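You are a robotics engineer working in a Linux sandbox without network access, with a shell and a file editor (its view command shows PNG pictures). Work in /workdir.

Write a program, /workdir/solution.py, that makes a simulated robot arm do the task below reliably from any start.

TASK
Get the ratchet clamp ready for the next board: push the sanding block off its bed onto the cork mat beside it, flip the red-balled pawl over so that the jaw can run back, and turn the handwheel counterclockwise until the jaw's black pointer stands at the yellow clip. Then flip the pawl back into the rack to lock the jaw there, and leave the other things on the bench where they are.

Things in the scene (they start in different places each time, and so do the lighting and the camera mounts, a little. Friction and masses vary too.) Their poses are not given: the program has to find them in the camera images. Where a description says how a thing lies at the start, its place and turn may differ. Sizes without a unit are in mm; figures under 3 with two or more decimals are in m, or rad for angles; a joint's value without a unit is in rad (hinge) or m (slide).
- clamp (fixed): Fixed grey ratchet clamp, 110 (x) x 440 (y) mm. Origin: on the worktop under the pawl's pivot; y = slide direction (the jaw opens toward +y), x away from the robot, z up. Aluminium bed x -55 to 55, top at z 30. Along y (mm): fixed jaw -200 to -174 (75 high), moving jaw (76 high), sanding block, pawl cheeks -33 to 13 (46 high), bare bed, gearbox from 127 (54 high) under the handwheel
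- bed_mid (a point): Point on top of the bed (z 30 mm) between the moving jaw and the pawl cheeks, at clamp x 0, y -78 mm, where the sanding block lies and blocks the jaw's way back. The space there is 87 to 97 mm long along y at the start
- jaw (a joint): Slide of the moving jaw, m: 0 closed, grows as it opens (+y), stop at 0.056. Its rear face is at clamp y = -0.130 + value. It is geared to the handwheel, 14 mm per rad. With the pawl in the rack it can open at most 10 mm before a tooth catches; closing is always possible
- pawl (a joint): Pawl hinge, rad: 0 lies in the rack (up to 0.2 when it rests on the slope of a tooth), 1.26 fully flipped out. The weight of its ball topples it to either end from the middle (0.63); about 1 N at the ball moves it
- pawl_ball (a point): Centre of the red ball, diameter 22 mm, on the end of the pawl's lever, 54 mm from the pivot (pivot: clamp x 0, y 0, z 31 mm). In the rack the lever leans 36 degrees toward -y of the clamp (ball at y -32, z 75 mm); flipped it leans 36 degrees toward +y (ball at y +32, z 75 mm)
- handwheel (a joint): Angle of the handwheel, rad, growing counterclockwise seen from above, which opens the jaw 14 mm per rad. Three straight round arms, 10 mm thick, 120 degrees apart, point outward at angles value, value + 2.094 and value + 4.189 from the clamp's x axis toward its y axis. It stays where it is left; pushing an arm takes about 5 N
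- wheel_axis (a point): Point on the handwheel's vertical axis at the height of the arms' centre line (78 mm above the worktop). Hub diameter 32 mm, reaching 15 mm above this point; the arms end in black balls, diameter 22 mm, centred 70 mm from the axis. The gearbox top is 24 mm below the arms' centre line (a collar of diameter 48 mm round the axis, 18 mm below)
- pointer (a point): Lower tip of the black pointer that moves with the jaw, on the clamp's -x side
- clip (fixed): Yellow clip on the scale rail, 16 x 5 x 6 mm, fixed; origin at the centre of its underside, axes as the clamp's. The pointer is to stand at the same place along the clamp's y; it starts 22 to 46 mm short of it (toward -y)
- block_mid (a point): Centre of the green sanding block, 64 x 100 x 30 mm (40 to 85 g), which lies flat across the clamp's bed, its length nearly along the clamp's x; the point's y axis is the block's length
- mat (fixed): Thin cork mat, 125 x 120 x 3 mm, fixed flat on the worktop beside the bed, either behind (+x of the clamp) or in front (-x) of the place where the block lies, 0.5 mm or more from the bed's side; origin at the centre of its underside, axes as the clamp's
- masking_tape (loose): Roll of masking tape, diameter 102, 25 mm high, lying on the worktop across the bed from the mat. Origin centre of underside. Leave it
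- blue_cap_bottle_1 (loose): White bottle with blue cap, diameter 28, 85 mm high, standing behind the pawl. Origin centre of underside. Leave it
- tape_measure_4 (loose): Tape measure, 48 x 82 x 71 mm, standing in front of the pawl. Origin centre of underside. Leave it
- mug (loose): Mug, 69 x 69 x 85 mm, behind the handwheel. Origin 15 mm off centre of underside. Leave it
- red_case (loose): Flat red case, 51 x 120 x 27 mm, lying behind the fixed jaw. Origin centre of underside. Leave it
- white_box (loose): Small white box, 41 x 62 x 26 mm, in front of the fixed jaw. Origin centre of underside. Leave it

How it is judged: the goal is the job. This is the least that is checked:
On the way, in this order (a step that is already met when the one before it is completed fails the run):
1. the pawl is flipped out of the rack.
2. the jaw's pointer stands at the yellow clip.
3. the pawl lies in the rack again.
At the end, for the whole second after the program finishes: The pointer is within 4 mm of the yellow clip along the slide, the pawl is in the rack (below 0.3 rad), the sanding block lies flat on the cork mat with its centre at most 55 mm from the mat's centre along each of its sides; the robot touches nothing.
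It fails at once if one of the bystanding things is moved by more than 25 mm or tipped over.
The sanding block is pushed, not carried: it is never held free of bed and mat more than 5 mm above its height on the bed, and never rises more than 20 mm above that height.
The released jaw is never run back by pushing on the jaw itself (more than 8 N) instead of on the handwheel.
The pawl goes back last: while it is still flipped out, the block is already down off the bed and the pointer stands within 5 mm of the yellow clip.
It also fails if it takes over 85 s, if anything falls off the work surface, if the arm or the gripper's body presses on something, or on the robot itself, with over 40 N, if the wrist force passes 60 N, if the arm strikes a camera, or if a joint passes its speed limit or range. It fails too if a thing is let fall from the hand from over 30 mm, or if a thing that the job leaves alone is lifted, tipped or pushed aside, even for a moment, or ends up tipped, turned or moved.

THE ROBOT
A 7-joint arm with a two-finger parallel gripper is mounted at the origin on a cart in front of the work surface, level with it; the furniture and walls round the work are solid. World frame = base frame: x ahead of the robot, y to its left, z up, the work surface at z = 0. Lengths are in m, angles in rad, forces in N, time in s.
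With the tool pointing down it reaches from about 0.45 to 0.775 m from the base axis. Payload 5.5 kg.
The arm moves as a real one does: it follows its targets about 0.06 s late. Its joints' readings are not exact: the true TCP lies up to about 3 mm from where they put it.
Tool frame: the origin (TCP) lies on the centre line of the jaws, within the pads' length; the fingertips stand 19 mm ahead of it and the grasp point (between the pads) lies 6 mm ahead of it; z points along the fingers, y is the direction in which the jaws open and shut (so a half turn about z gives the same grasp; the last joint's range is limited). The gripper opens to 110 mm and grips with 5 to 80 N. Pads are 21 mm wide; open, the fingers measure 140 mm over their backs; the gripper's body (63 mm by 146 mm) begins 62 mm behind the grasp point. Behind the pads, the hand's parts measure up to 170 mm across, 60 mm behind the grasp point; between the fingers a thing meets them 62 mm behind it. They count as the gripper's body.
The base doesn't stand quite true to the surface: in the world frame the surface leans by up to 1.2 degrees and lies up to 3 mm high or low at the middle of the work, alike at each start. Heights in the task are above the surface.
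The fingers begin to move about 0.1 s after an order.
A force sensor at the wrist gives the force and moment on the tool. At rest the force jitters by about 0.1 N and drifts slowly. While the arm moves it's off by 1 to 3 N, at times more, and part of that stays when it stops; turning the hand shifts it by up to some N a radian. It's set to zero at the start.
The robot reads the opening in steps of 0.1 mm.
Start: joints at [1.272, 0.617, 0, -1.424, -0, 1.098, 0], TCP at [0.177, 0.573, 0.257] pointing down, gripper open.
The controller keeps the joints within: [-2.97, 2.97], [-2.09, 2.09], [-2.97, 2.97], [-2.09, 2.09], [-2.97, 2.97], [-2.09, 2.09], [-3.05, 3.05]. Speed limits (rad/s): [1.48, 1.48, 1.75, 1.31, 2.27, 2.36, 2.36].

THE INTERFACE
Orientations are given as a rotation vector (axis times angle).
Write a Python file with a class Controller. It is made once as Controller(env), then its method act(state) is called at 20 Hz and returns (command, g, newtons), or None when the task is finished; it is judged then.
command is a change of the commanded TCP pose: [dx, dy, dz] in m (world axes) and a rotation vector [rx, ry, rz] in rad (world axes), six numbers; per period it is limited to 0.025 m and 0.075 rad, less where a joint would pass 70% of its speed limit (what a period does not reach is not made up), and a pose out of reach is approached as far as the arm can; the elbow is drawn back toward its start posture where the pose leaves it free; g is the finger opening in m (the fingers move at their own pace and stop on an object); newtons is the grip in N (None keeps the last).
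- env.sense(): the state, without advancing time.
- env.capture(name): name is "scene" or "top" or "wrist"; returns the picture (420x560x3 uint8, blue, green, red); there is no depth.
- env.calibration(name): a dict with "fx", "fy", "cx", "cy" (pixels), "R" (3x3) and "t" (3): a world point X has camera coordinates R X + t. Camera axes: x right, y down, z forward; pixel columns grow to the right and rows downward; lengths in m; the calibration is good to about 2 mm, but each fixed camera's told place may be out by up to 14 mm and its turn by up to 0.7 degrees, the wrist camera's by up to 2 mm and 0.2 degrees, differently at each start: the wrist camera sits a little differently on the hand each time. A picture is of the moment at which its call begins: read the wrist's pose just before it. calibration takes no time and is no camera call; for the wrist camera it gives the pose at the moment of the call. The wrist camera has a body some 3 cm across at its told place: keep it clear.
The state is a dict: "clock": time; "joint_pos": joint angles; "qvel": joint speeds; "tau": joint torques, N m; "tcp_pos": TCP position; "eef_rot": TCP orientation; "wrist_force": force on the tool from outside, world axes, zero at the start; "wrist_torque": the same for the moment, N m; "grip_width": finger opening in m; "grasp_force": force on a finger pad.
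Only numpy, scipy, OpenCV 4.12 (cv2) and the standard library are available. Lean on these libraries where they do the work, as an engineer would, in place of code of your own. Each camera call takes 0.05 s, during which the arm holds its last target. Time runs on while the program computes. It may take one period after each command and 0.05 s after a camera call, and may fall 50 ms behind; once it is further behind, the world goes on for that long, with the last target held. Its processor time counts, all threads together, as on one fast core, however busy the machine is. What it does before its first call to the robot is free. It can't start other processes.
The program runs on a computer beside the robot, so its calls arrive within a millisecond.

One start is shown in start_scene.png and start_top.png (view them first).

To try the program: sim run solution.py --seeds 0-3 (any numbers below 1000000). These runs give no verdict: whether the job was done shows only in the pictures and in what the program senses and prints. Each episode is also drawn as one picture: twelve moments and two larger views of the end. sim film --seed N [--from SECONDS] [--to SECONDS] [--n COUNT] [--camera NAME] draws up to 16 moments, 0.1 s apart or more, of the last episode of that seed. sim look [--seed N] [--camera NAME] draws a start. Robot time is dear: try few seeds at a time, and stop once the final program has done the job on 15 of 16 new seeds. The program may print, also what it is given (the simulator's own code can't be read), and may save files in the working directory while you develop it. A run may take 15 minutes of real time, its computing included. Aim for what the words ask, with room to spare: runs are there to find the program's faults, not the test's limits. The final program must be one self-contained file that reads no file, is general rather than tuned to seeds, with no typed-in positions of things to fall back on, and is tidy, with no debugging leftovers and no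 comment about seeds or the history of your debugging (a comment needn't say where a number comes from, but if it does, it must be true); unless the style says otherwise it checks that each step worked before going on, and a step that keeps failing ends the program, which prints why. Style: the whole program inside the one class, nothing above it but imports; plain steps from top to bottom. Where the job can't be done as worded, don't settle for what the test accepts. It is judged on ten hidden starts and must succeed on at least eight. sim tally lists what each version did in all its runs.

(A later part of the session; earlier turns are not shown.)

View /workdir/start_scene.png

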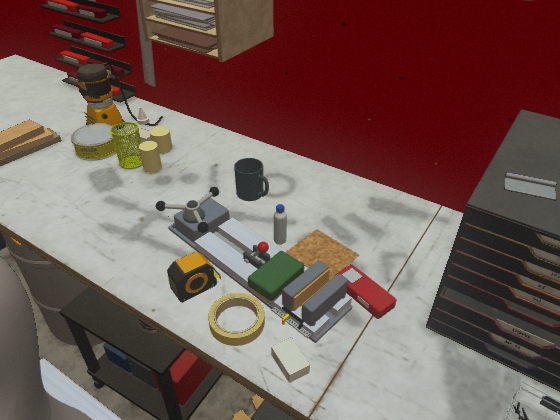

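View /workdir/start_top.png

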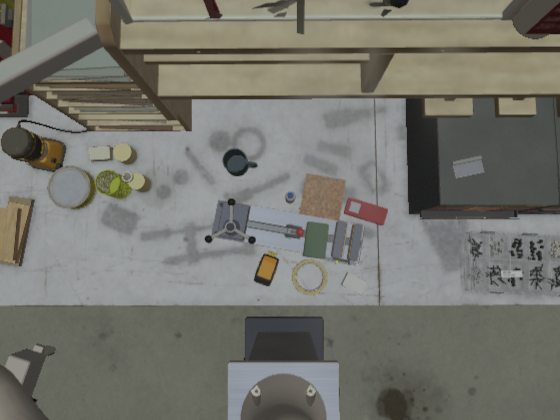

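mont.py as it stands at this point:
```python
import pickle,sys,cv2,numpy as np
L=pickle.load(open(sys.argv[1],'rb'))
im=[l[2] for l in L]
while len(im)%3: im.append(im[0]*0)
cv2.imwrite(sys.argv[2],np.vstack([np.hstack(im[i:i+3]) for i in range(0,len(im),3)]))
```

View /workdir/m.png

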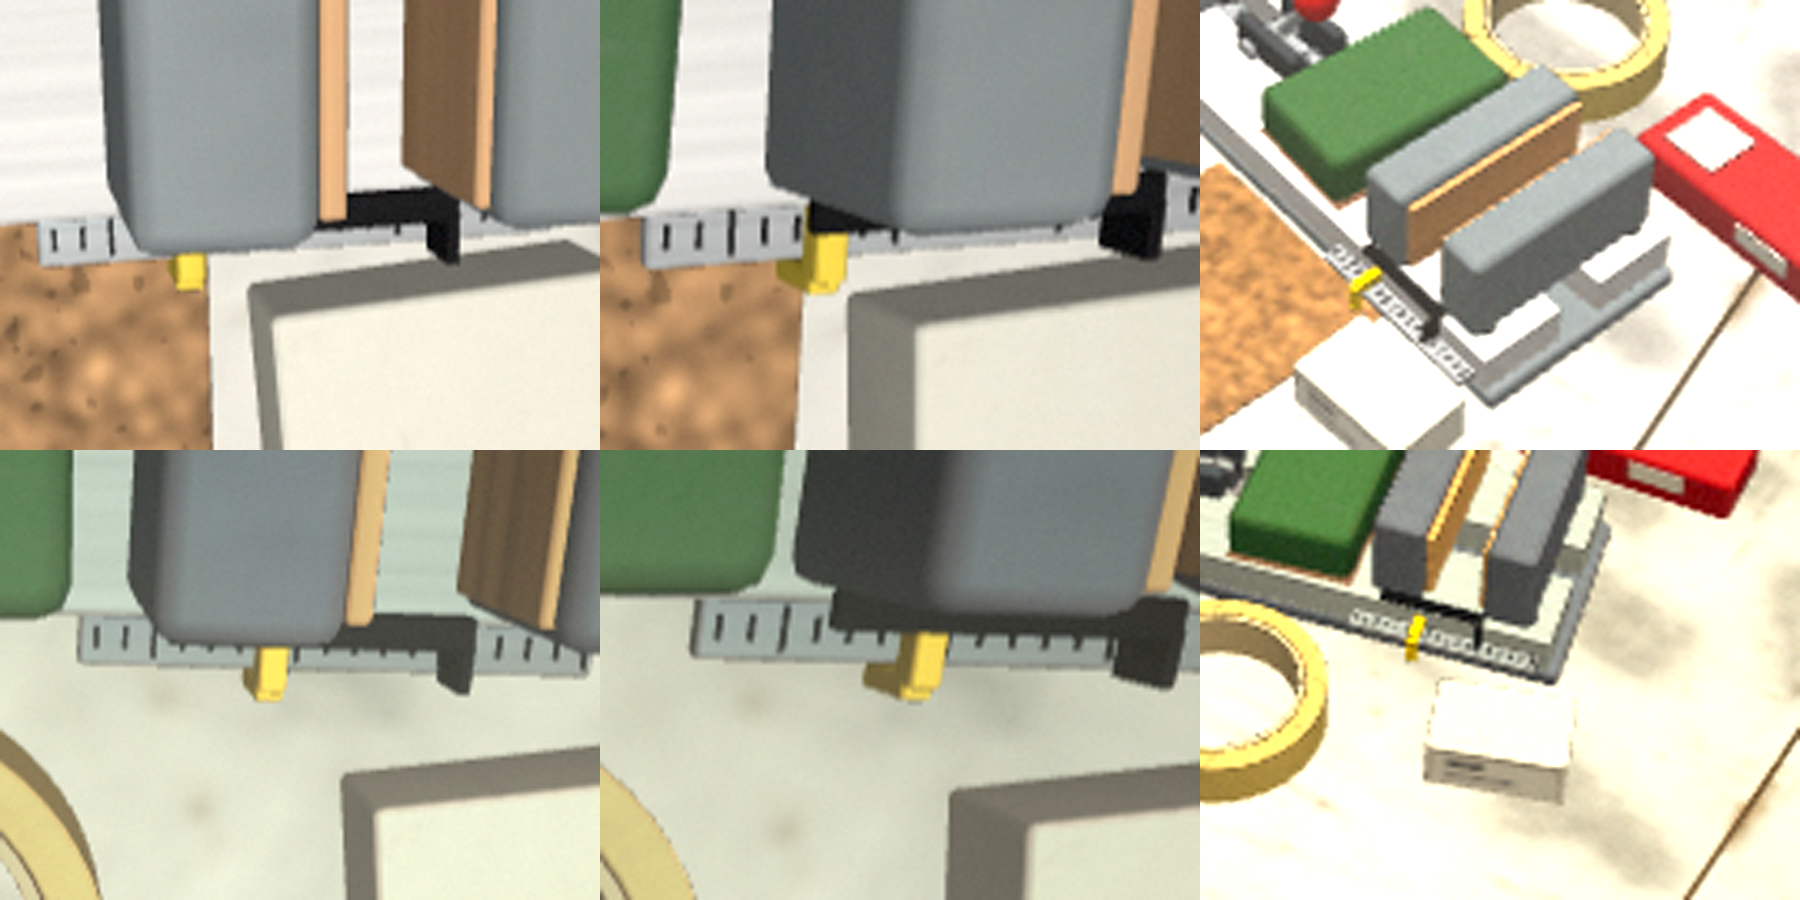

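```bash
cd /workdir; cat > an.py <<'E'
import pickle,cv2,numpy as np
np.set_printoptions(precision=1,suppress=True)
def ray(c,uv):
    R=c['R'];o=-R.T@c['t'];d=R.T@np.array([(uv[0]-c['cx'])/c['fx'],(uv[1]-c['cy'])/c['fy'],1]);return o,d/np.linalg.norm(d)
def back(c,uv,z):
    o,d=ray(c,uv);return o+d*(z-o[2])/d[2]
def tri(rs):
    A=sum(np.eye(3)-np.outer(d,d) for o,d in rs);b=sum((np.eye(3)-np.outer(d,d))@o for o,d in rs);p=np.linalg.solve(A,b)
    return p,[1e3*np.linalg.norm(np.cross(p-o,d)) for o,d in rs]
def blobs(c,m,z):
    out=[]
    for k in cv2.findContours(m,cv2.RETR_EXTERNAL,cv2.CHAIN_APPROX_NONE)[0]:
        if len(k)<20: continue
        e=cv2.fitEllipse(k); a=cv2.contourArea(k)
        p=back(c,e[0],z); dep=(c['R']@p+c['t'])[2]
        d=np.array(e[1])*dep/c['fx']*1e3
        if 16<d[0]<27 and d[1]<32 and a>0.9*np.pi/4*e[1][0]*e[1][1]: out.append((e[0],p*1e3,d))
    return out
if __name__=='__main__':
  for n in ['5478','5847']:
    L=pickle.load(open(f'd/p1_{n}.pkl','rb')); rs=[]
    for nm,c,im,st in L:
        if nm!='wrist':continue
        h=cv2.cvtColor(im,cv2.COLOR_BGR2HSV)
        m=cv2.inRange(h,(0,140,40),(6,255,255))|cv2.inRange(h,(172,140,40),(180,255,255))
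        b=blobs(c,m,0.075); print('red',[(x[1],x[2]) for x in b]); rs+=[ray(c,x[0]) for x in b]
        m=cv2.morphologyEx(cv2.inRange(h,(0,0,0),(180,255,55)),cv2.MORPH_OPEN,np.ones((5,5)))
        b=blobs(c,m,0.078); print('   blk',[(x[1],x[2]) for x in b])
        S=cv2.createLineSegmentDetector().detect(cv2.cvtColor(im,cv2.COLOR_BGR2GRAY))[0][:,0]
        A=[(back(c,s[:2],.03),back(c,s[2:],.03)) for s in S if s[1]<260]
        A=[(round(np.linalg.norm(b-a)*1e3),round(np.degrees(np.arctan(-(b-a)[0]/(b-a)[1])),2)) for a,b in A if np.linalg.norm(b-a)>0.06]
        print('   ',[(a,float(b)) for a,b in A if abs(b)<30])
    p,e=tri(rs);print(p*1e3,np.array(e))
E
python3 an.py
```

```text
red [(array([554.5, -59.9,  75. ]), array([20. , 21.4]))]
   blk [(array([556.9, 193.9,  78. ]), array([18.5, 22.9])), (array([551.2,  73.5,  78. ]), array([20.1, 20.4])), (array([658.2, 128.2,  78. ]), array([20. , 23.3]))]
    [(65, -18.9), (85, -15.96), (106, -15.96), (107, -15.98), (328, -15.94), (112, -16.25), (84, -15.69), (62, -16.18), (311, -15.99), (104, -16.0), (113, -15.92), (62, -15.75)]
red []
   blk [(array([561. , 193.6,  78. ]), array([19.4, 21.2]))]
    [(106, -16.0), (149, -16.0), (108, -15.97), (122, -15.96), (105, -16.01), (96, -15.94)]
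red [(array([554.2, -60.3,  75. ]), array([20.4, 21.4]))]
   blk []
    [(68, -19.33), (107, -15.98), (107, -15.99), (296, -15.97), (361, -15.96), (64, -15.94), (103, -16.0), (102, -16.08), (64, -15.87)]
red [(array([552.7, -60.2,  75. ]), array([20.2, 21.3]))]
   blk []
    [(67, -16.39), (104, -16.0), (108, -16.05), (317, -15.98), (96, -16.03), (294, -15.97), (104, -15.66), (64, -16.05), (74, -16.5)]
red [(array([551.8, -59.8,  75. ]), array([21. , 24.5]))]
   blk []
    [(74, -16.2)]
red [(array([552.7, -59.4,  75. ]), array([21. , 22.7]))]
   blk []
    [(85, -15.93), (88, -15.97), (84, -15.55), (91, -15.9), (62, -16.1), (87, -15.96), (93, -15.95)]
red [(array([552.3, -61.1,  75. ]), array([20.5, 22.8]))]
   blk []
    [(61, -19.14), (252, -15.98), (258, -15.99), (71, -16.11), (61, -19.18)]
[552.8 -59.8  73. ] [1.3 1.  0.4 1.  0.5 1. ]
red [(array([583.3,  21.8,  75. ]), array([19.5, 20.4]))]
   blk [(array([443.6, 208.9,  78. ]), array([17.3, 22.5])), (array([537.2, 133.8,  78. ]), array([19.9, 20.2])), (array([556.3, 251.6,  78. ]), array([19.9, 22.8]))]
    [(69, 8.32), (66, 18.16), (102, 16.33), (77, 15.93), (88, 17.02), (105, 16.08), (114, 16.0), (87, 16.02), (69, 15.87), (67, 15.96)]
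red []
   blk [(array([446.3, 212. ,  78. ]), array([18.6, 20.9])), (array([539. , 136.2,  78. ]), array([19.9, 20.6])), (array([557.4, 254.2,  78. ]), array([20.2, 20.9]))]
    [(101, 16.22), (104, 15.99), (105, 16.07), (109, 15.99), (108, 16.0), (85, 15.97), (67, 16.19)]
red [(array([583. ,  21.5,  75. ]), array([20.5, 21.1]))]
   blk [(array([537.5, 132.8,  78. ]), array([20.1, 21.7]))]
    [(67, 18.17), (97, 16.48), (107, 16.04), (107, 15.91), (105, 16.08), (62, 16.32), (110, 15.89), (109, 15.92), (89, 16.16), (83, 16.11), (61, 16.03)]
red [(array([581.6,  21.7,  75. ]), array([20.6, 21.4]))]
   blk []
    [(102, 8.23), (104, 16.11), (107, 15.86), (61, 17.94), (106, 16.05), (61, 15.33), (79, 15.81), (68, 15.96), (92, 15.82), (68, 15.79)]
red [(array([580.5,  22.4,  75. ]), array([20.7, 25. ]))]
   blk []
    [(63, 17.9), (88, 16.1), (93, 16.22)]
red []
   blk []
    [(102, 16.17), (99, 16.15), (94, 16.03), (165, 16.08), (75, 16.24)]
red [(array([581.3,  21.4,  75. ]), array([20.8, 22.7]))]
   blk []
    [(61, 17.86), (101, 8.16), (270, 16.08), (103, 16.04), (270, 16.09), (62, 16.02), (66, 16.22)]
[582.1  21.7  75.7] [1.3 1.  0.3 1.6 0.7]
```

```bash
cd /workdir; cat > base.py <<'E'
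import cv2
import numpy as np
from scipy.spatial.transform import Rotation


class Controller:
    DT = 0.05
    TIP = 0.019

    def __init__(self, env):
        self.env = env
        self.state = env.sense()
        self.pos = np.array(self.state["tcp_pos"])
        self.rot = Rotation.from_rotvec(self.state["eef_rot"])
        self.opening = 0.11
        self.origin = np.zeros(3)
        self.axes = Rotation.identity()
        self.steps = self.job()

    def act(self, state):
        self.state = state
        return next(self.steps, None)

    def tip(self, tcp=None):
        tcp = self.pos if tcp is None else tcp
        return self.axes.inv().apply(tcp - self.origin) - [0, 0, self.TIP]

    def turn(self):
        x = (self.axes.inv() * self.rot).apply([-1, 0, 0])
        return np.arctan2(x[1], x[0])

    def command(self, tip, turn):
        pos = self.origin + self.axes.apply(np.add(tip, [0, 0, self.TIP]))
        rot = self.axes * Rotation.from_euler("yz", [np.pi, turn])
        delta = np.r_[pos - self.pos, (rot * self.rot.inv()).as_rotvec()]
        self.pos, self.rot = pos, rot
        return delta, self.opening, 20.0

    def wait(self, seconds):
        for _ in range(round(seconds / self.DT)):
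            yield np.zeros(6), self.opening, 20.0

    def move(self, tip, turn=None, speed=0.3):
        a, ta = self.tip(), self.turn()
        turn = ta if turn is None else turn
        d = np.linalg.norm(tip - a)
        T = max(1.5 * d / speed, 1.5 * abs(turn - ta) / 1.3, 0.3)
        for u in np.linspace(0, 1, int(T / self.DT) + 2)[1:]:
            s = u * u * (3 - 2 * u)
            yield self.command(a + s * (tip - a), ta + s * (turn - ta))

    def picture(self, name="wrist"):
        c = self.env.calibration(name)
        image = self.env.capture(name)
        K = np.array([[c["fx"], 0, c["cx"]], [0, c["fy"], c["cy"]], [0, 0, 1]])
        return image, K @ np.c_[c["R"], c["t"]]

    def plan(self, shot, z, xs, ys, step=0.001):
        image, P = shot
        corner = self.origin + self.axes.apply([xs[0], ys[0], z])
        ex, ey = self.axes.apply([[step, 0, 0], [0, step, 0]])
        H = P @ np.r_[np.c_[ex, ey, corner], [[0, 0, 1]]]
        size = round((xs[1] - xs[0]) / step), round((ys[1] - ys[0]) / step)
        return cv2.warpPerspective(image, H, size, flags=cv2.INTER_LINEAR | cv2.WARP_INVERSE_MAP)
E
cat base.py > p2.py; cat >> p2.py <<'E'

    def snap(s,n='wrist'):
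        sh=s.picture(n); s.log.append((n,sh[1],sh[0],s.origin.copy(),s.axes.as_rotvec(),s.state['clock'])); return sh
    def big(s,m,x0,y0):
        k=max(cv2.findContours(m,cv2.RETR_EXTERNAL,cv2.CHAIN_APPROX_NONE)[0],key=cv2.contourArea)
        r=cv2.minAreaRect(k); print(r); return np.array(r[0])*1e-3+[x0,y0]
    def job(s):
        import pickle
        np.set_printoptions(precision=4,suppress=True); s.log=[]
        hsv=lambda i:cv2.cvtColor(i,cv2.COLOR_BGR2HSV)
        green=lambda i:cv2.inRange(hsv(i),(45,70,20),(80,255,255))
        red=lambda i:cv2.inRange(hsv(i),(0,140,40),(6,255,255))|cv2.inRange(hsv(i),(172,140,40),(180,255,255))
        b=s.big(green(s.plan(s.snap('top'),.06,(.4,.8),(-.3,.3))),.4,-.3)
        yield from s.move(np.array([0.5,0.33,0.27]),0.5,0.4)
        yield from s.move(np.array([b[0]+0.03,b[1]+0.09,0.28]),0); yield from s.wait(.25)
        sh=s.snap()
        ball=s.big(red(s.plan(sh,.075,(b[0]-.06,b[0]+.06),(b[1],b[1]+.1))),b[0]-.06,b[1])
        im=s.plan(sh,.03,(ball[0]-.1,ball[0]+.1),(ball[1],ball[1]+.17))
        S=cv2.createLineSegmentDetector().detect(cv2.cvtColor(im,cv2.COLOR_BGR2GRAY))[0][:,0]
        d=S[:,2:]-S[:,:2]; L=np.hypot(*d.T); a=np.arctan(-d[:,0]/(d[:,1]+1e-9)); ok=(L>50)&(abs(a)<.6)
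        yaw=np.median(a[ok]); print(a[ok],L[ok])
        s.axes=Rotation.from_euler('z',yaw); s.origin=np.r_[ball,0]+s.axes.apply([0,.032,0])
        yield from s.move(np.array([.03,-.078,.27]),0); yield from s.wait(.25)
        sh=s.snap()
        b=s.big(green(s.plan(sh,.06,(-.1,.1),(-.15,0))),-.1,-.15)
        f=[cv2.inRange(hsv(s.plan(sh,.003,xs,(-.12,-.04))),(5,80,30),(22,255,255)).mean() for xs in [(-.165,-.08),(.08,.165)]]
        side=1 if f[1]>f[0] else -1; print(b,f)
        yield from s.move(np.array([-.085,-.15-.074,.10]),np.pi/2); yield from s.wait(.25); s.snap()
        yield from s.move(np.array([-.11,-.18-.074,.10]),np.pi/2); yield from s.wait(.25); s.snap()
        s.opening=0
        yield from s.move(np.array([*b,.10]),0)
        yield from s.move(np.array([*b,.070]),0); yield from s.wait(.3)
        f0=s.state['wrist_force'].copy()
        while s.state['wrist_force'][2]-f0[2]<3 and s.tip()[2]>.05:
            yield s.command(s.tip()-[0,0,.0004],0)
        z=s.tip(s.state['tcp_pos'])[2]; print('touch',z,s.tip(),s.state['wrist_force']-f0)
        yield from s.move(np.array([*b,.072]),0)
        s.origin[2]+=z-.06
        yield from s.move(np.array([b[0]-side*.069,b[1],.072]),0)
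        yield from s.move(np.array([b[0]-side*.069,b[1],.034]),0,.1); yield from s.wait(.2)
        f0=s.state['wrist_force'].copy(); i=0
        while side*s.tip()[0]<.060:
            yield s.command(s.tip()+[side*.002,0,0],0); i+=1
            if i%3==0: print('%.2f'%s.state['clock'],s.tip(s.state['tcp_pos']),s.axes.inv().apply(s.state['wrist_force']-f0))
        yield from s.wait(.5); s.snap(); s.snap('scene')
        yield from s.move(s.tip()-[side*.01,0,0],0,.03)
        yield from s.move(s.tip()+[0,0,.08],0)
        s.opening=.11
        yield from s.move(np.array([side*.09-.02,b[1],.18]),0); yield from s.wait(.5); s.snap(); s.snap('scene')
        pickle.dump(s.log,open('d/p2_%d.pkl'%(s.origin[0]*1e4),'wb'))
E
sim run p2.py --seeds 0-1; ls d
```

```text
seed 0: ran (20.45 s)
  peaks (forces smoothed over 0.04 s; joint_speed as a share of its limit): {'wrist_N': 18.56, 'joint_speed': 0.7}
  printed:
    ((147.97683715820312, 196.50852966308594), (59.708248138427734, 95.71099853515625), 69.775146484375)
    ((66.50000762939453, 43.0), (21.920310974121094, 20.50609588623047), 45.0)
    [-0.2794 -0.2789 -0.3172 -0.2797 -0.279  -0.2805 -0.2883] [137.1914 106.4541  94.4774 105.5973 145.6022 106.7991  78.6573]
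    ((103.18964385986328, 69.72413635253906), (59.72029495239258, 98.47683715820312), 86.633544921875)
    [ 0.0032 -0.0803] [np.float64(255.0), np.float64(31.9125)]
    touch 0.05499142238484715 [ 0.0032 -0.0803  0.0544] [-4.4027  1.3815 21.3521]
    13.30 [ 0.066  -0.0803  0.0341] [ 0.2424 -0.0991 -0.7424]
    13.45 [ 0.06   -0.0803  0.0342] [-0.6344  0.5425  0.5045]
    13.60 [ 0.054  -0.0803  0.0342] [-0.2967  0.0877 -0.7193]
    13.75 [ 0.048  -0.0803  0.0342] [-0.383   0.1588 -0.0667]
    13.90 [ 0.042  -0.0803  0.0342] [-0.513  -0.3005  0.0052]
    14.05 [ 0.036  -0.0803  0.0342] [-0.6338  0.3721 -0.2527]
    14.20 [ 0.03   -0.0803  0.0342] [-0.1324  0.2662 -0.176 ]
    14.35 [ 0.024  -0.0803  0.0341] [-0.0627  0.014  -0.1588]
    14.50 [ 0.018  -0.0803  0.0342] [-0.1318  0.5056  0.1502]
    14.65 [ 0.012  -0.0803  0.0342] [-0.2695 -0.2545 -0.1156]
    14.80 [ 0.006  -0.0803  0.0342] [-0.1989 -0.0358  0.0924]
    14.95 [ 0.     -0.0803  0.0342] [-0.3284 -0.1763 -0.2547]
    15.10 [-0.006  -0.0803  0.0342] [-0.3291  0.5776  0.4073]
    15.25 [-0.012  -0.0803  0.0342] [-0.2209  0.3695 -0.0042]
    15.40 [-0.018  -0.0803  0.0342] [-0.2189 -0.0904  0.217 ]
    15.55 [-0.024  -0.0803  0.0342] [-0.2001 -0.5948 -0.4593]
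    15.70 [-0.03   -0.0803  0.0342] [-0.1452  0.1333 -0.0037]
    15.85 [-0.036  -0.0803  0.0342] [-0.1599  0.2438 -0.1174]
    16.00 [-0.042  -0.0803  0.0342] [-0.168   0.1544  0.2105]
    16.15 [-0.048  -0.0803  0.0342] [ 0.0023  0.1294 -0.4639]
    16.30 [-0.054  -0.0803  0.0342] [ 0.0554 -0.3479 -0.324 ]
    16.45 [-0.06   -0.0803  0.0342] [-0.6774 -0.3458 -0.2025]
seed 1: ran (19.85 s)
  peaks (forces smoothed over 0.04 s; joint_speed as a share of its limit): {'wrist_N': 13.25, 'joint_speed': 0.68}
  printed:
    ((184.74557495117188, 286.5142517089844), (95.50765991210938, 59.11810302734375), 17.35402488708496)
    ((59.0, 34.5), (19.0, 20.0), 90.0)
    [0.279  0.2784 0.2773 0.2789 0.2794 0.2768] [174.7926 166.2062 105.9371 102.849  110.7478 101.3038]
    ((99.19818115234375, 64.66751861572266), (97.64002990722656, 59.302669525146484), 1.5481575727462769)
    [-0.0008 -0.0853] [np.float64(35.8125), np.float64(255.0)]
    touch 0.05453193793731047 [-0.0008 -0.0853  0.054 ] [-4.0422  0.4497 15.9006]
    12.90 [-0.0658 -0.0853  0.034 ] [ 1.0751 -0.0418 -0.0103]
    13.05 [-0.0597 -0.0853  0.034 ] [-0.3213  0.1727  0.3231]
    13.20 [-0.0537 -0.0853  0.034 ] [-0.2    -0.1046  0.394 ]
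    13.35 [-0.0477 -0.0853  0.034 ] [ 0.4136 -0.1521 -0.111 ]
    13.50 [-0.0417 -0.0853  0.034 ] [-0.3404  0.1051  0.0601]
    13.65 [-0.0357 -0.0853  0.034 ] [ 0.424  -0.1747 -0.3136]
    13.80 [-0.0297 -0.0853  0.034 ] [ 0.0622 -0.5063 -0.2738]
    13.95 [-0.0237 -0.0853  0.034 ] [-0.3155  0.2351 -0.1384]
    14.10 [-0.0177 -0.0853  0.034 ] [-0.1458  0.2486  0.2621]
    14.25 [-0.0117 -0.0853  0.034 ] [-0.1115 -0.3029  0.7531]
    14.40 [-0.0057 -0.0853  0.034 ] [-0.0467  0.087   0.308 ]
    14.55 [ 0.0003 -0.0853  0.034 ] [-0.1728  0.2793 -0.1793]
    14.70 [ 0.0063 -0.0853  0.034 ] [ 0.4939 -0.1803 -0.0747]
    14.85 [ 0.0123 -0.0853  0.034 ] [0.1002 0.1079 0.4168]
    15.00 [ 0.0183 -0.0853  0.034 ] [ 0.3026 -0.5924  0.1886]
    15.15 [ 0.0243 -0.0853  0.034 ] [-0.2098 -0.5511 -0.5305]
    15.30 [ 0.0303 -0.0853  0.034 ] [-0.2143  0.4499 -0.8492]
    15.45 [ 0.0363 -0.0853  0.034 ] [-0.2447 -0.2493 -0.1283]
    15.60 [ 0.0423 -0.0853  0.034 ] [-0.342  -0.2143 -0.4855]
    15.75 [ 0.0483 -0.0853  0.034 ] [-0.007   0.5117 -0.9623]
    15.90 [ 0.0543 -0.0853  0.034 ] [ 0.1678 -0.1739 -0.704 ]
seed 0 drawn, picture: /workdir/pics/film_5_0.png
seed 1 drawn, picture: /workdir/pics/film_5_1.png
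2 run
p0.pkl
p1_5478.pkl
p1_5847.pkl
p2_5633.pkl
p2_5749.pkl
t5478.pkl
t5847.pkl
```

```bash
cd /workdir; python3 -c "
import pickle
for n in ['5633','5749']:
    L=pickle.load(open(f'd/p2_{n}.pkl','rb')); pickle.dump(L[1:],open(f'd/t{n}.pkl','wb'))"
python3 mont.py d/t5633.pkl m.png; python3 mont.py d/t5749.pkl m2.png; sim film --seed 0 --from 14.5 --to 18 --n 16
```

View /workdir/m.png

View /workdir/m2.png

```text
picture: /workdir/pics/part_0_0.png
```

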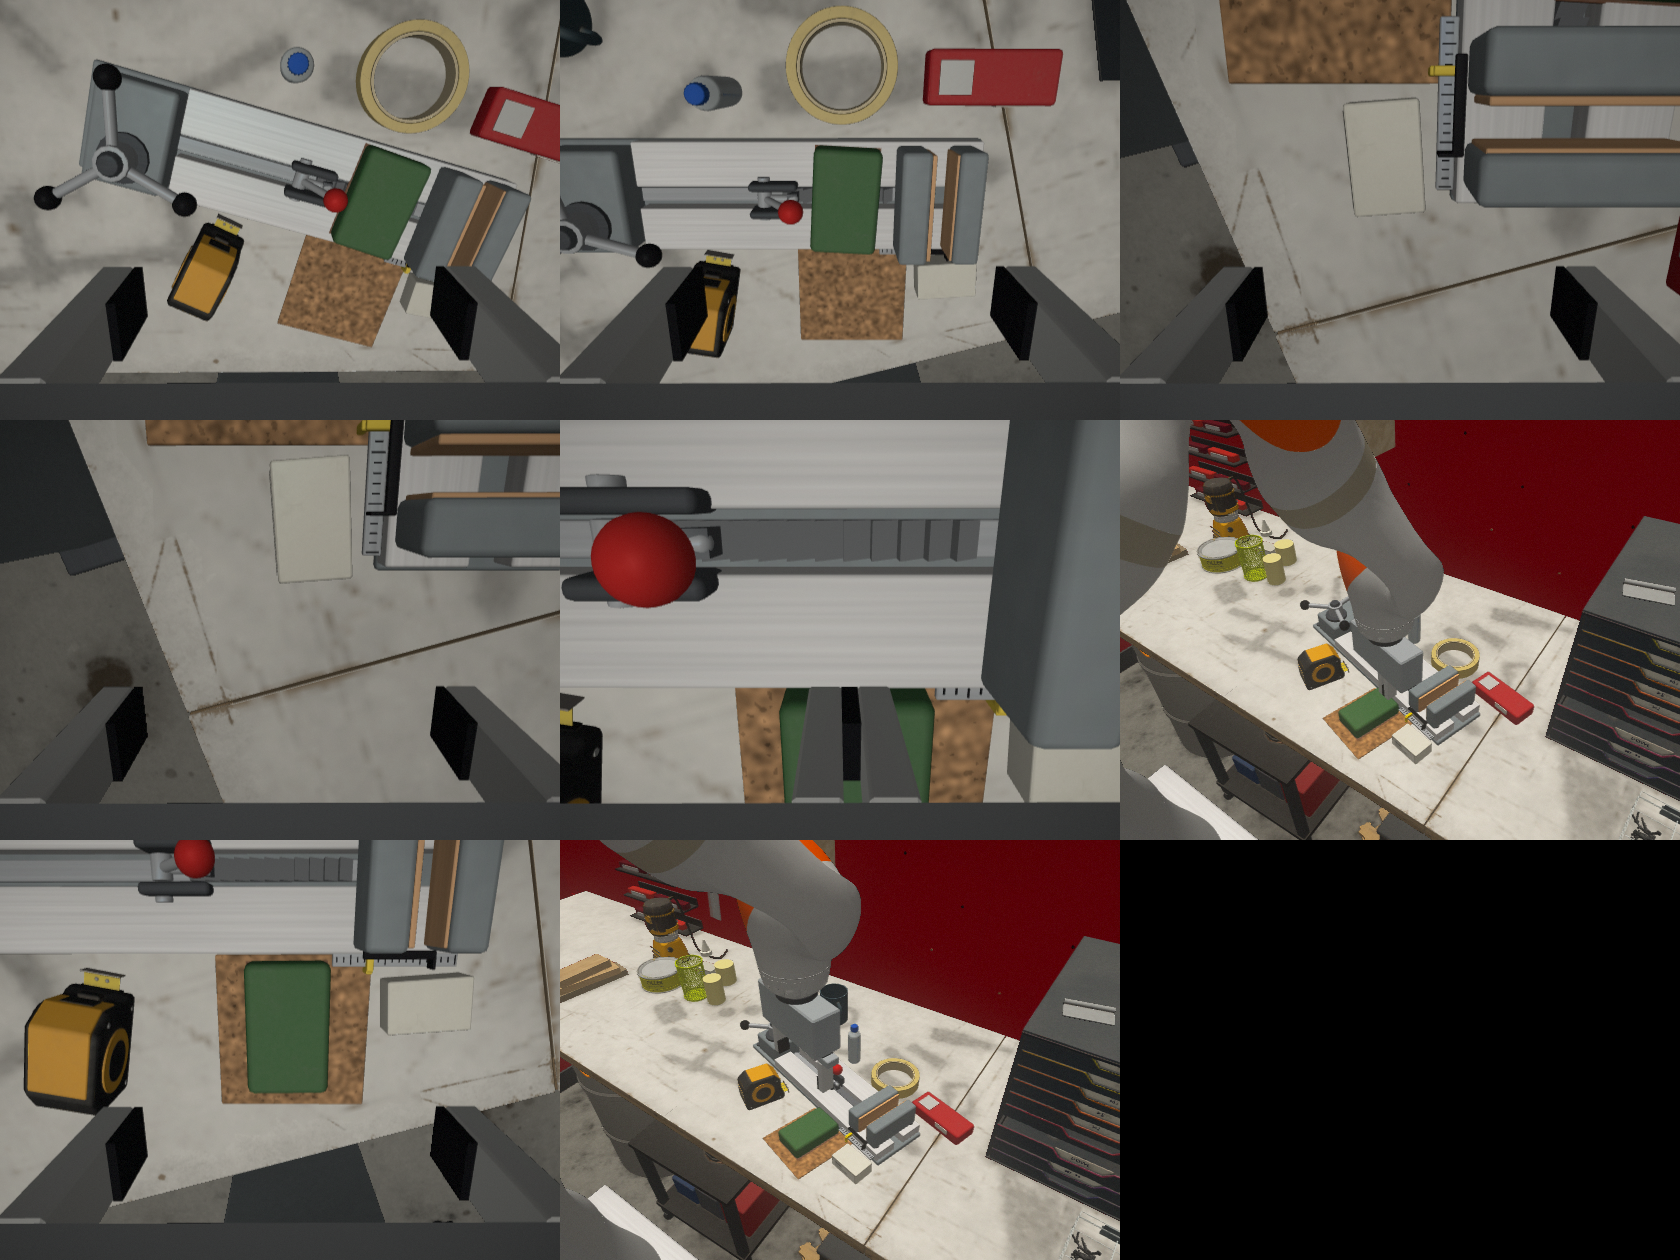

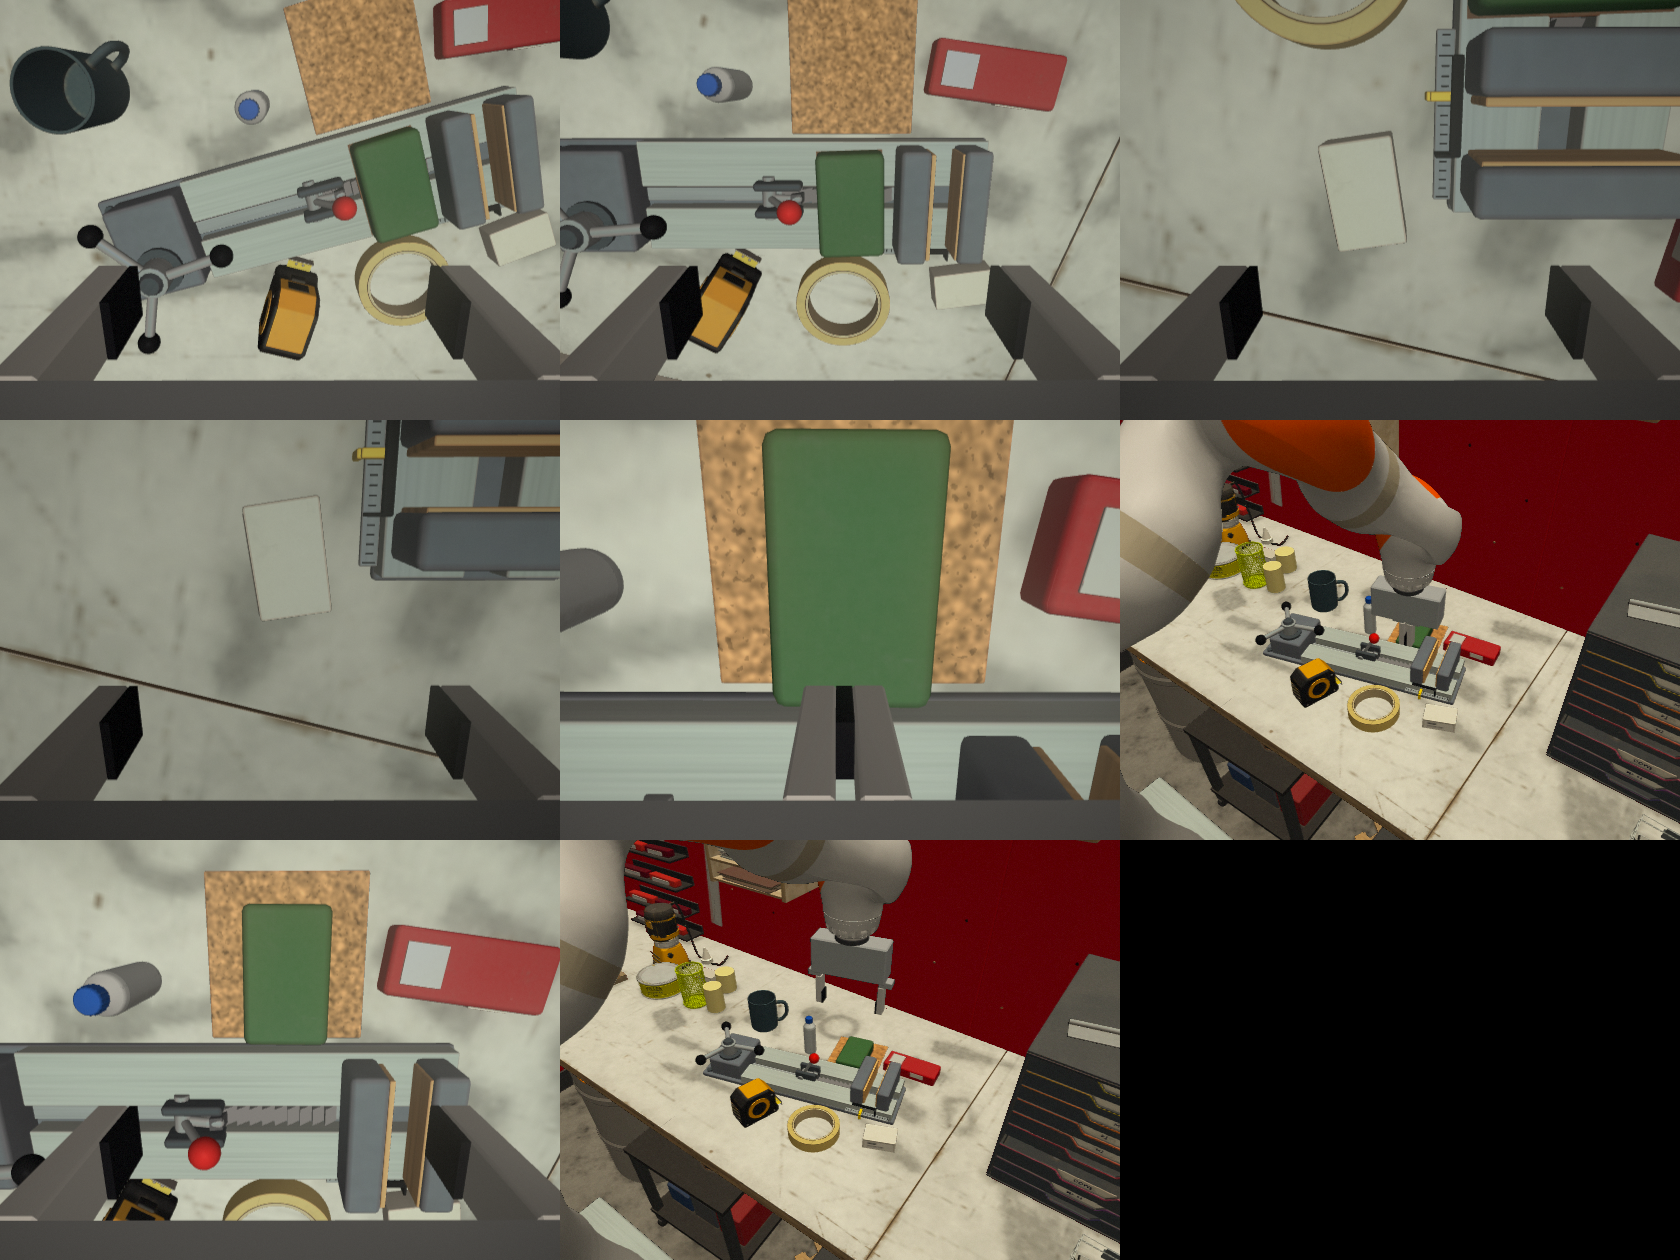

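View /workdir/pics/part_0_0.png

```bash
cd /workdir; cat > an2.py <<'E'
import pickle,cv2,numpy as np
from base import *
class C(Controller):
    def __init__(s): pass
c=C(); o=[];o2=[]
for n in ['5633','5749']:
    L=pickle.load(open(f'd/p2_{n}.pkl','rb'))
    row=[]
    for i in (3,4):
        nm,P,im,c.origin,ax,t=L[i]; c.axes=Rotation.from_rotvec(ax); c.origin=L[-1][3]
        row.append(c.plan((im,P),.025,(-.1,-.04),(-.22,-.09),.0002))
    nm,P,im,c.origin,ax,t=L[7]
    s=-1 if n=='5633' else 1
    row.append(c.plan((im,P),.033,sorted((s*.03,s*.2)),(-.15,-.02),.0002)[:,:850][:650])
    o.append(np.hstack(row))
cv2.imwrite('m.png',np.clip(np.vstack(o)*1.5,0,255).astype('uint8'))
E
python3 an2.py
```

View /workdir/m.png

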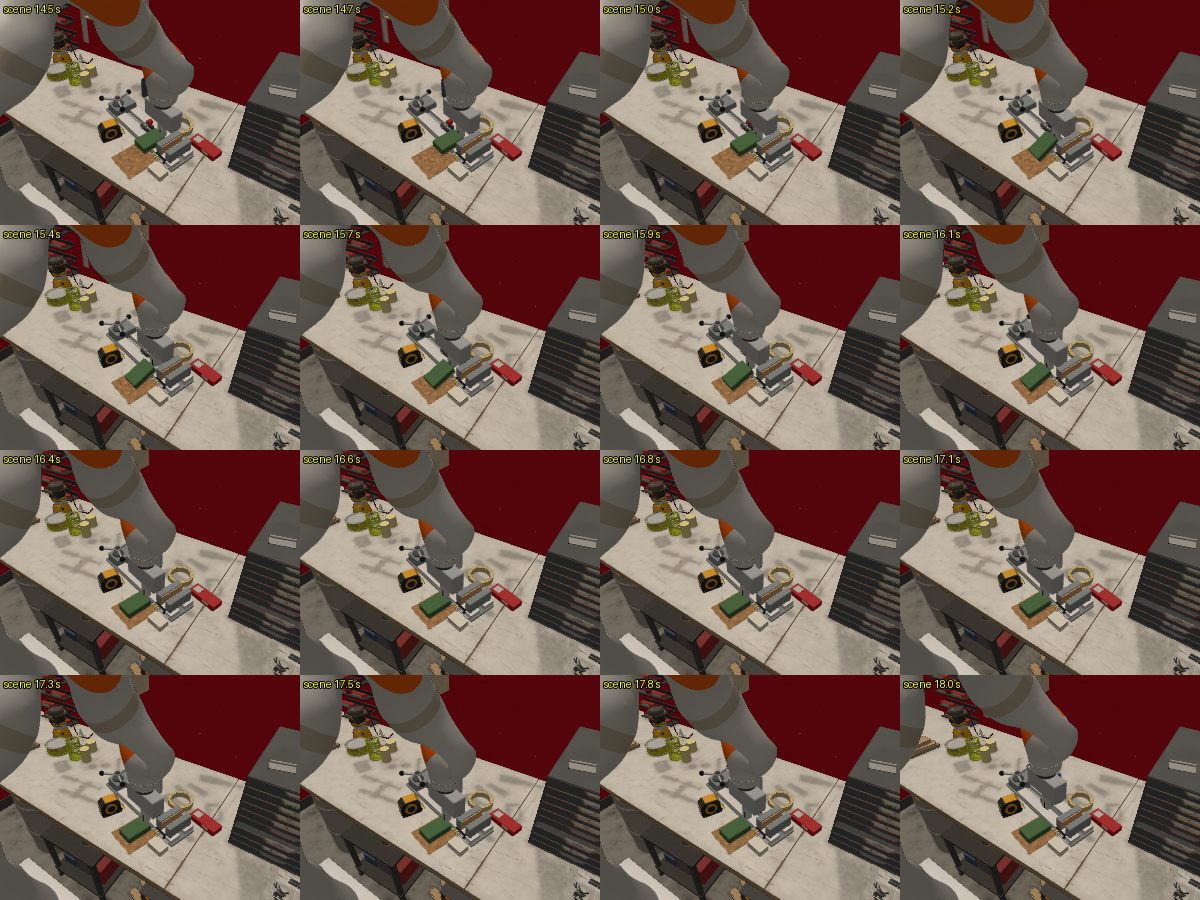

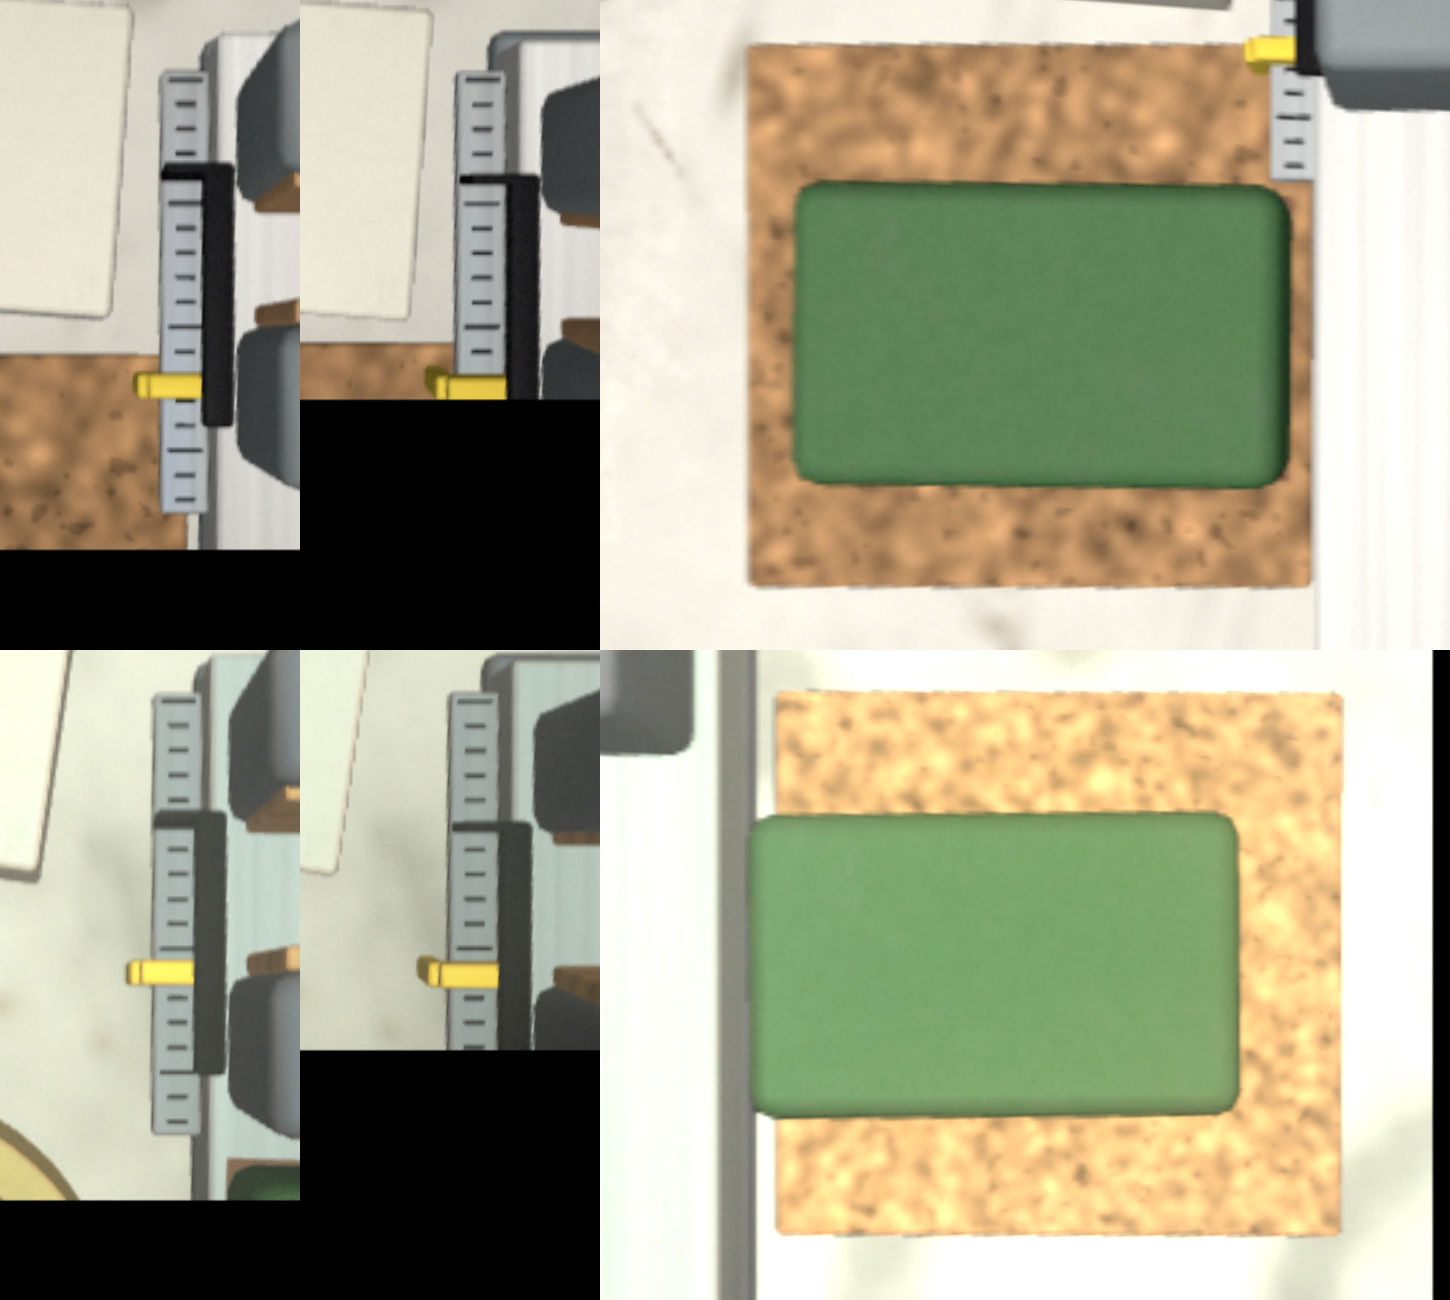

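```bash
cd /workdir; cat > an3.py <<'E'
import pickle,cv2,numpy as np
from base import *
np.set_printoptions(linewidth=200)
class C(Controller):
    def __init__(s): pass
c=C(); o=[]
def wb(im):
    m=np.median(im[::4,::4].reshape(-1,3),0); 
    px=im[::4,::4].reshape(-1,3).astype(float); g=px.sum(1); px=px[g>np.percentile(g,60)]; m=np.median(px,0); print('white',m)
    return cv2.multiply(im,(*(170/m),0))
for n in ['5633','5749']:
    L=pickle.load(open(f'd/p2_{n}.pkl','rb')); c.origin=L[-1][3]; c.axes=Rotation.from_rotvec(L[-1][4])
    o.append(np.hstack([c.plan((L[i][2],L[i][1]),.046,(-.05,.05),(-.06,.04),.00025) for i in (1,2)]))
    H=lambda i,z,xs,ys:np.percentile(cv2.cvtColor(c.plan((wb(L[i][2]),L[i][1]),z,xs,ys,.0005),cv2.COLOR_BGR2HSV).reshape(-1,3),[2,50,98],axis=0).T.tolist()
    y=-.143 if n=='5633' else -.1555; s=-1 if n=='5633' else 1
    print('clip',H(3,.025,(-.071,-.063),(y-.001,y+.001)))
    print('cork',H(2,.003,sorted((s*.08,s*.16)),(-.12,-.04)))
    print('tape',H(2,.003,sorted((-s*.08,-s*.16)),(-.12,-.04)))
    print('block',H(2,.06,(-.04,.04),(-.1,-.06)), H(0,.06,(-.02,.02),(-.09,-.07)))
    print('ball',H(2,.075,(-.005,.005),(-.037,-.027)))
cv2.imwrite('m.png',np.vstack(o))
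E
python3 an3.py; for s in $(seq 6 17); do sim look --seed $s --camera top >/dev/null; done;  python3 -c "
import cv2,numpy as np
c=[cv2.resize(cv2.imread(f'pics/look_{i}.png')[110:330,150:450],None,fx=1.5,fy=1.5) for i in range(9,21)]
cv2.imwrite('m2.png',np.vstack([np.hstack(c[i:i+4]) for i in (0,4,8)]))"
```

View /workdir/m.png

View /workdir/m2.png

```text
white [128. 135. 138.]
clip [[25.0, 25.0, 25.0], [164.0, 166.0, 170.0], [159.78, 197.0, 202.74]]
white [143. 151. 154.]
cork [[14.0, 14.0, 15.0], [107.0, 110.0, 113.0], [105.0, 132.0, 161.0]]
white [143. 151. 154.]
tape [[0.0, 22.0, 150.0], [0.0, 2.0, 89.0], [82.0, 140.0, 178.0]]
white [143. 151. 154.]
white [133. 144. 149.]
block [[58.0, 60.0, 62.0], [70.0, 76.0, 81.0], [95.0, 97.0, 98.0]] [[59.0, 60.0, 62.0], [64.0, 67.0, 71.0], [99.0, 100.0, 102.0]]
white [143. 151. 154.]
ball [[0.0, 0.0, 1.0], [191.0, 202.0, 210.0], [102.0, 139.0, 169.0]]
white [141. 156. 155.]
clip [[25.0, 25.0, 26.0], [142.26, 144.0, 146.0], [199.0, 201.0, 201.0]]
white [157. 174. 172.]
cork [[14.0, 14.0, 15.0], [105.0, 111.0, 114.0], [131.0, 158.0, 184.0]]
white [157. 174. 172.]
tape [[0.0, 20.0, 150.0], [0.0, 3.0, 95.0], [78.0, 178.0, 188.0]]
white [157. 174. 172.]
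white [129. 144. 144.]
block [[59.0, 61.0, 62.0], [63.0, 69.0, 74.0], [99.0, 100.0, 103.0]] [[62.0, 63.0, 64.0], [70.0, 72.0, 76.0], [99.0, 100.0, 101.0]]
white [157. 174. 172.]
ball [[0.0, 0.0, 1.0], [178.98, 187.0, 190.0], [132.0, 170.5, 193.0]]
```

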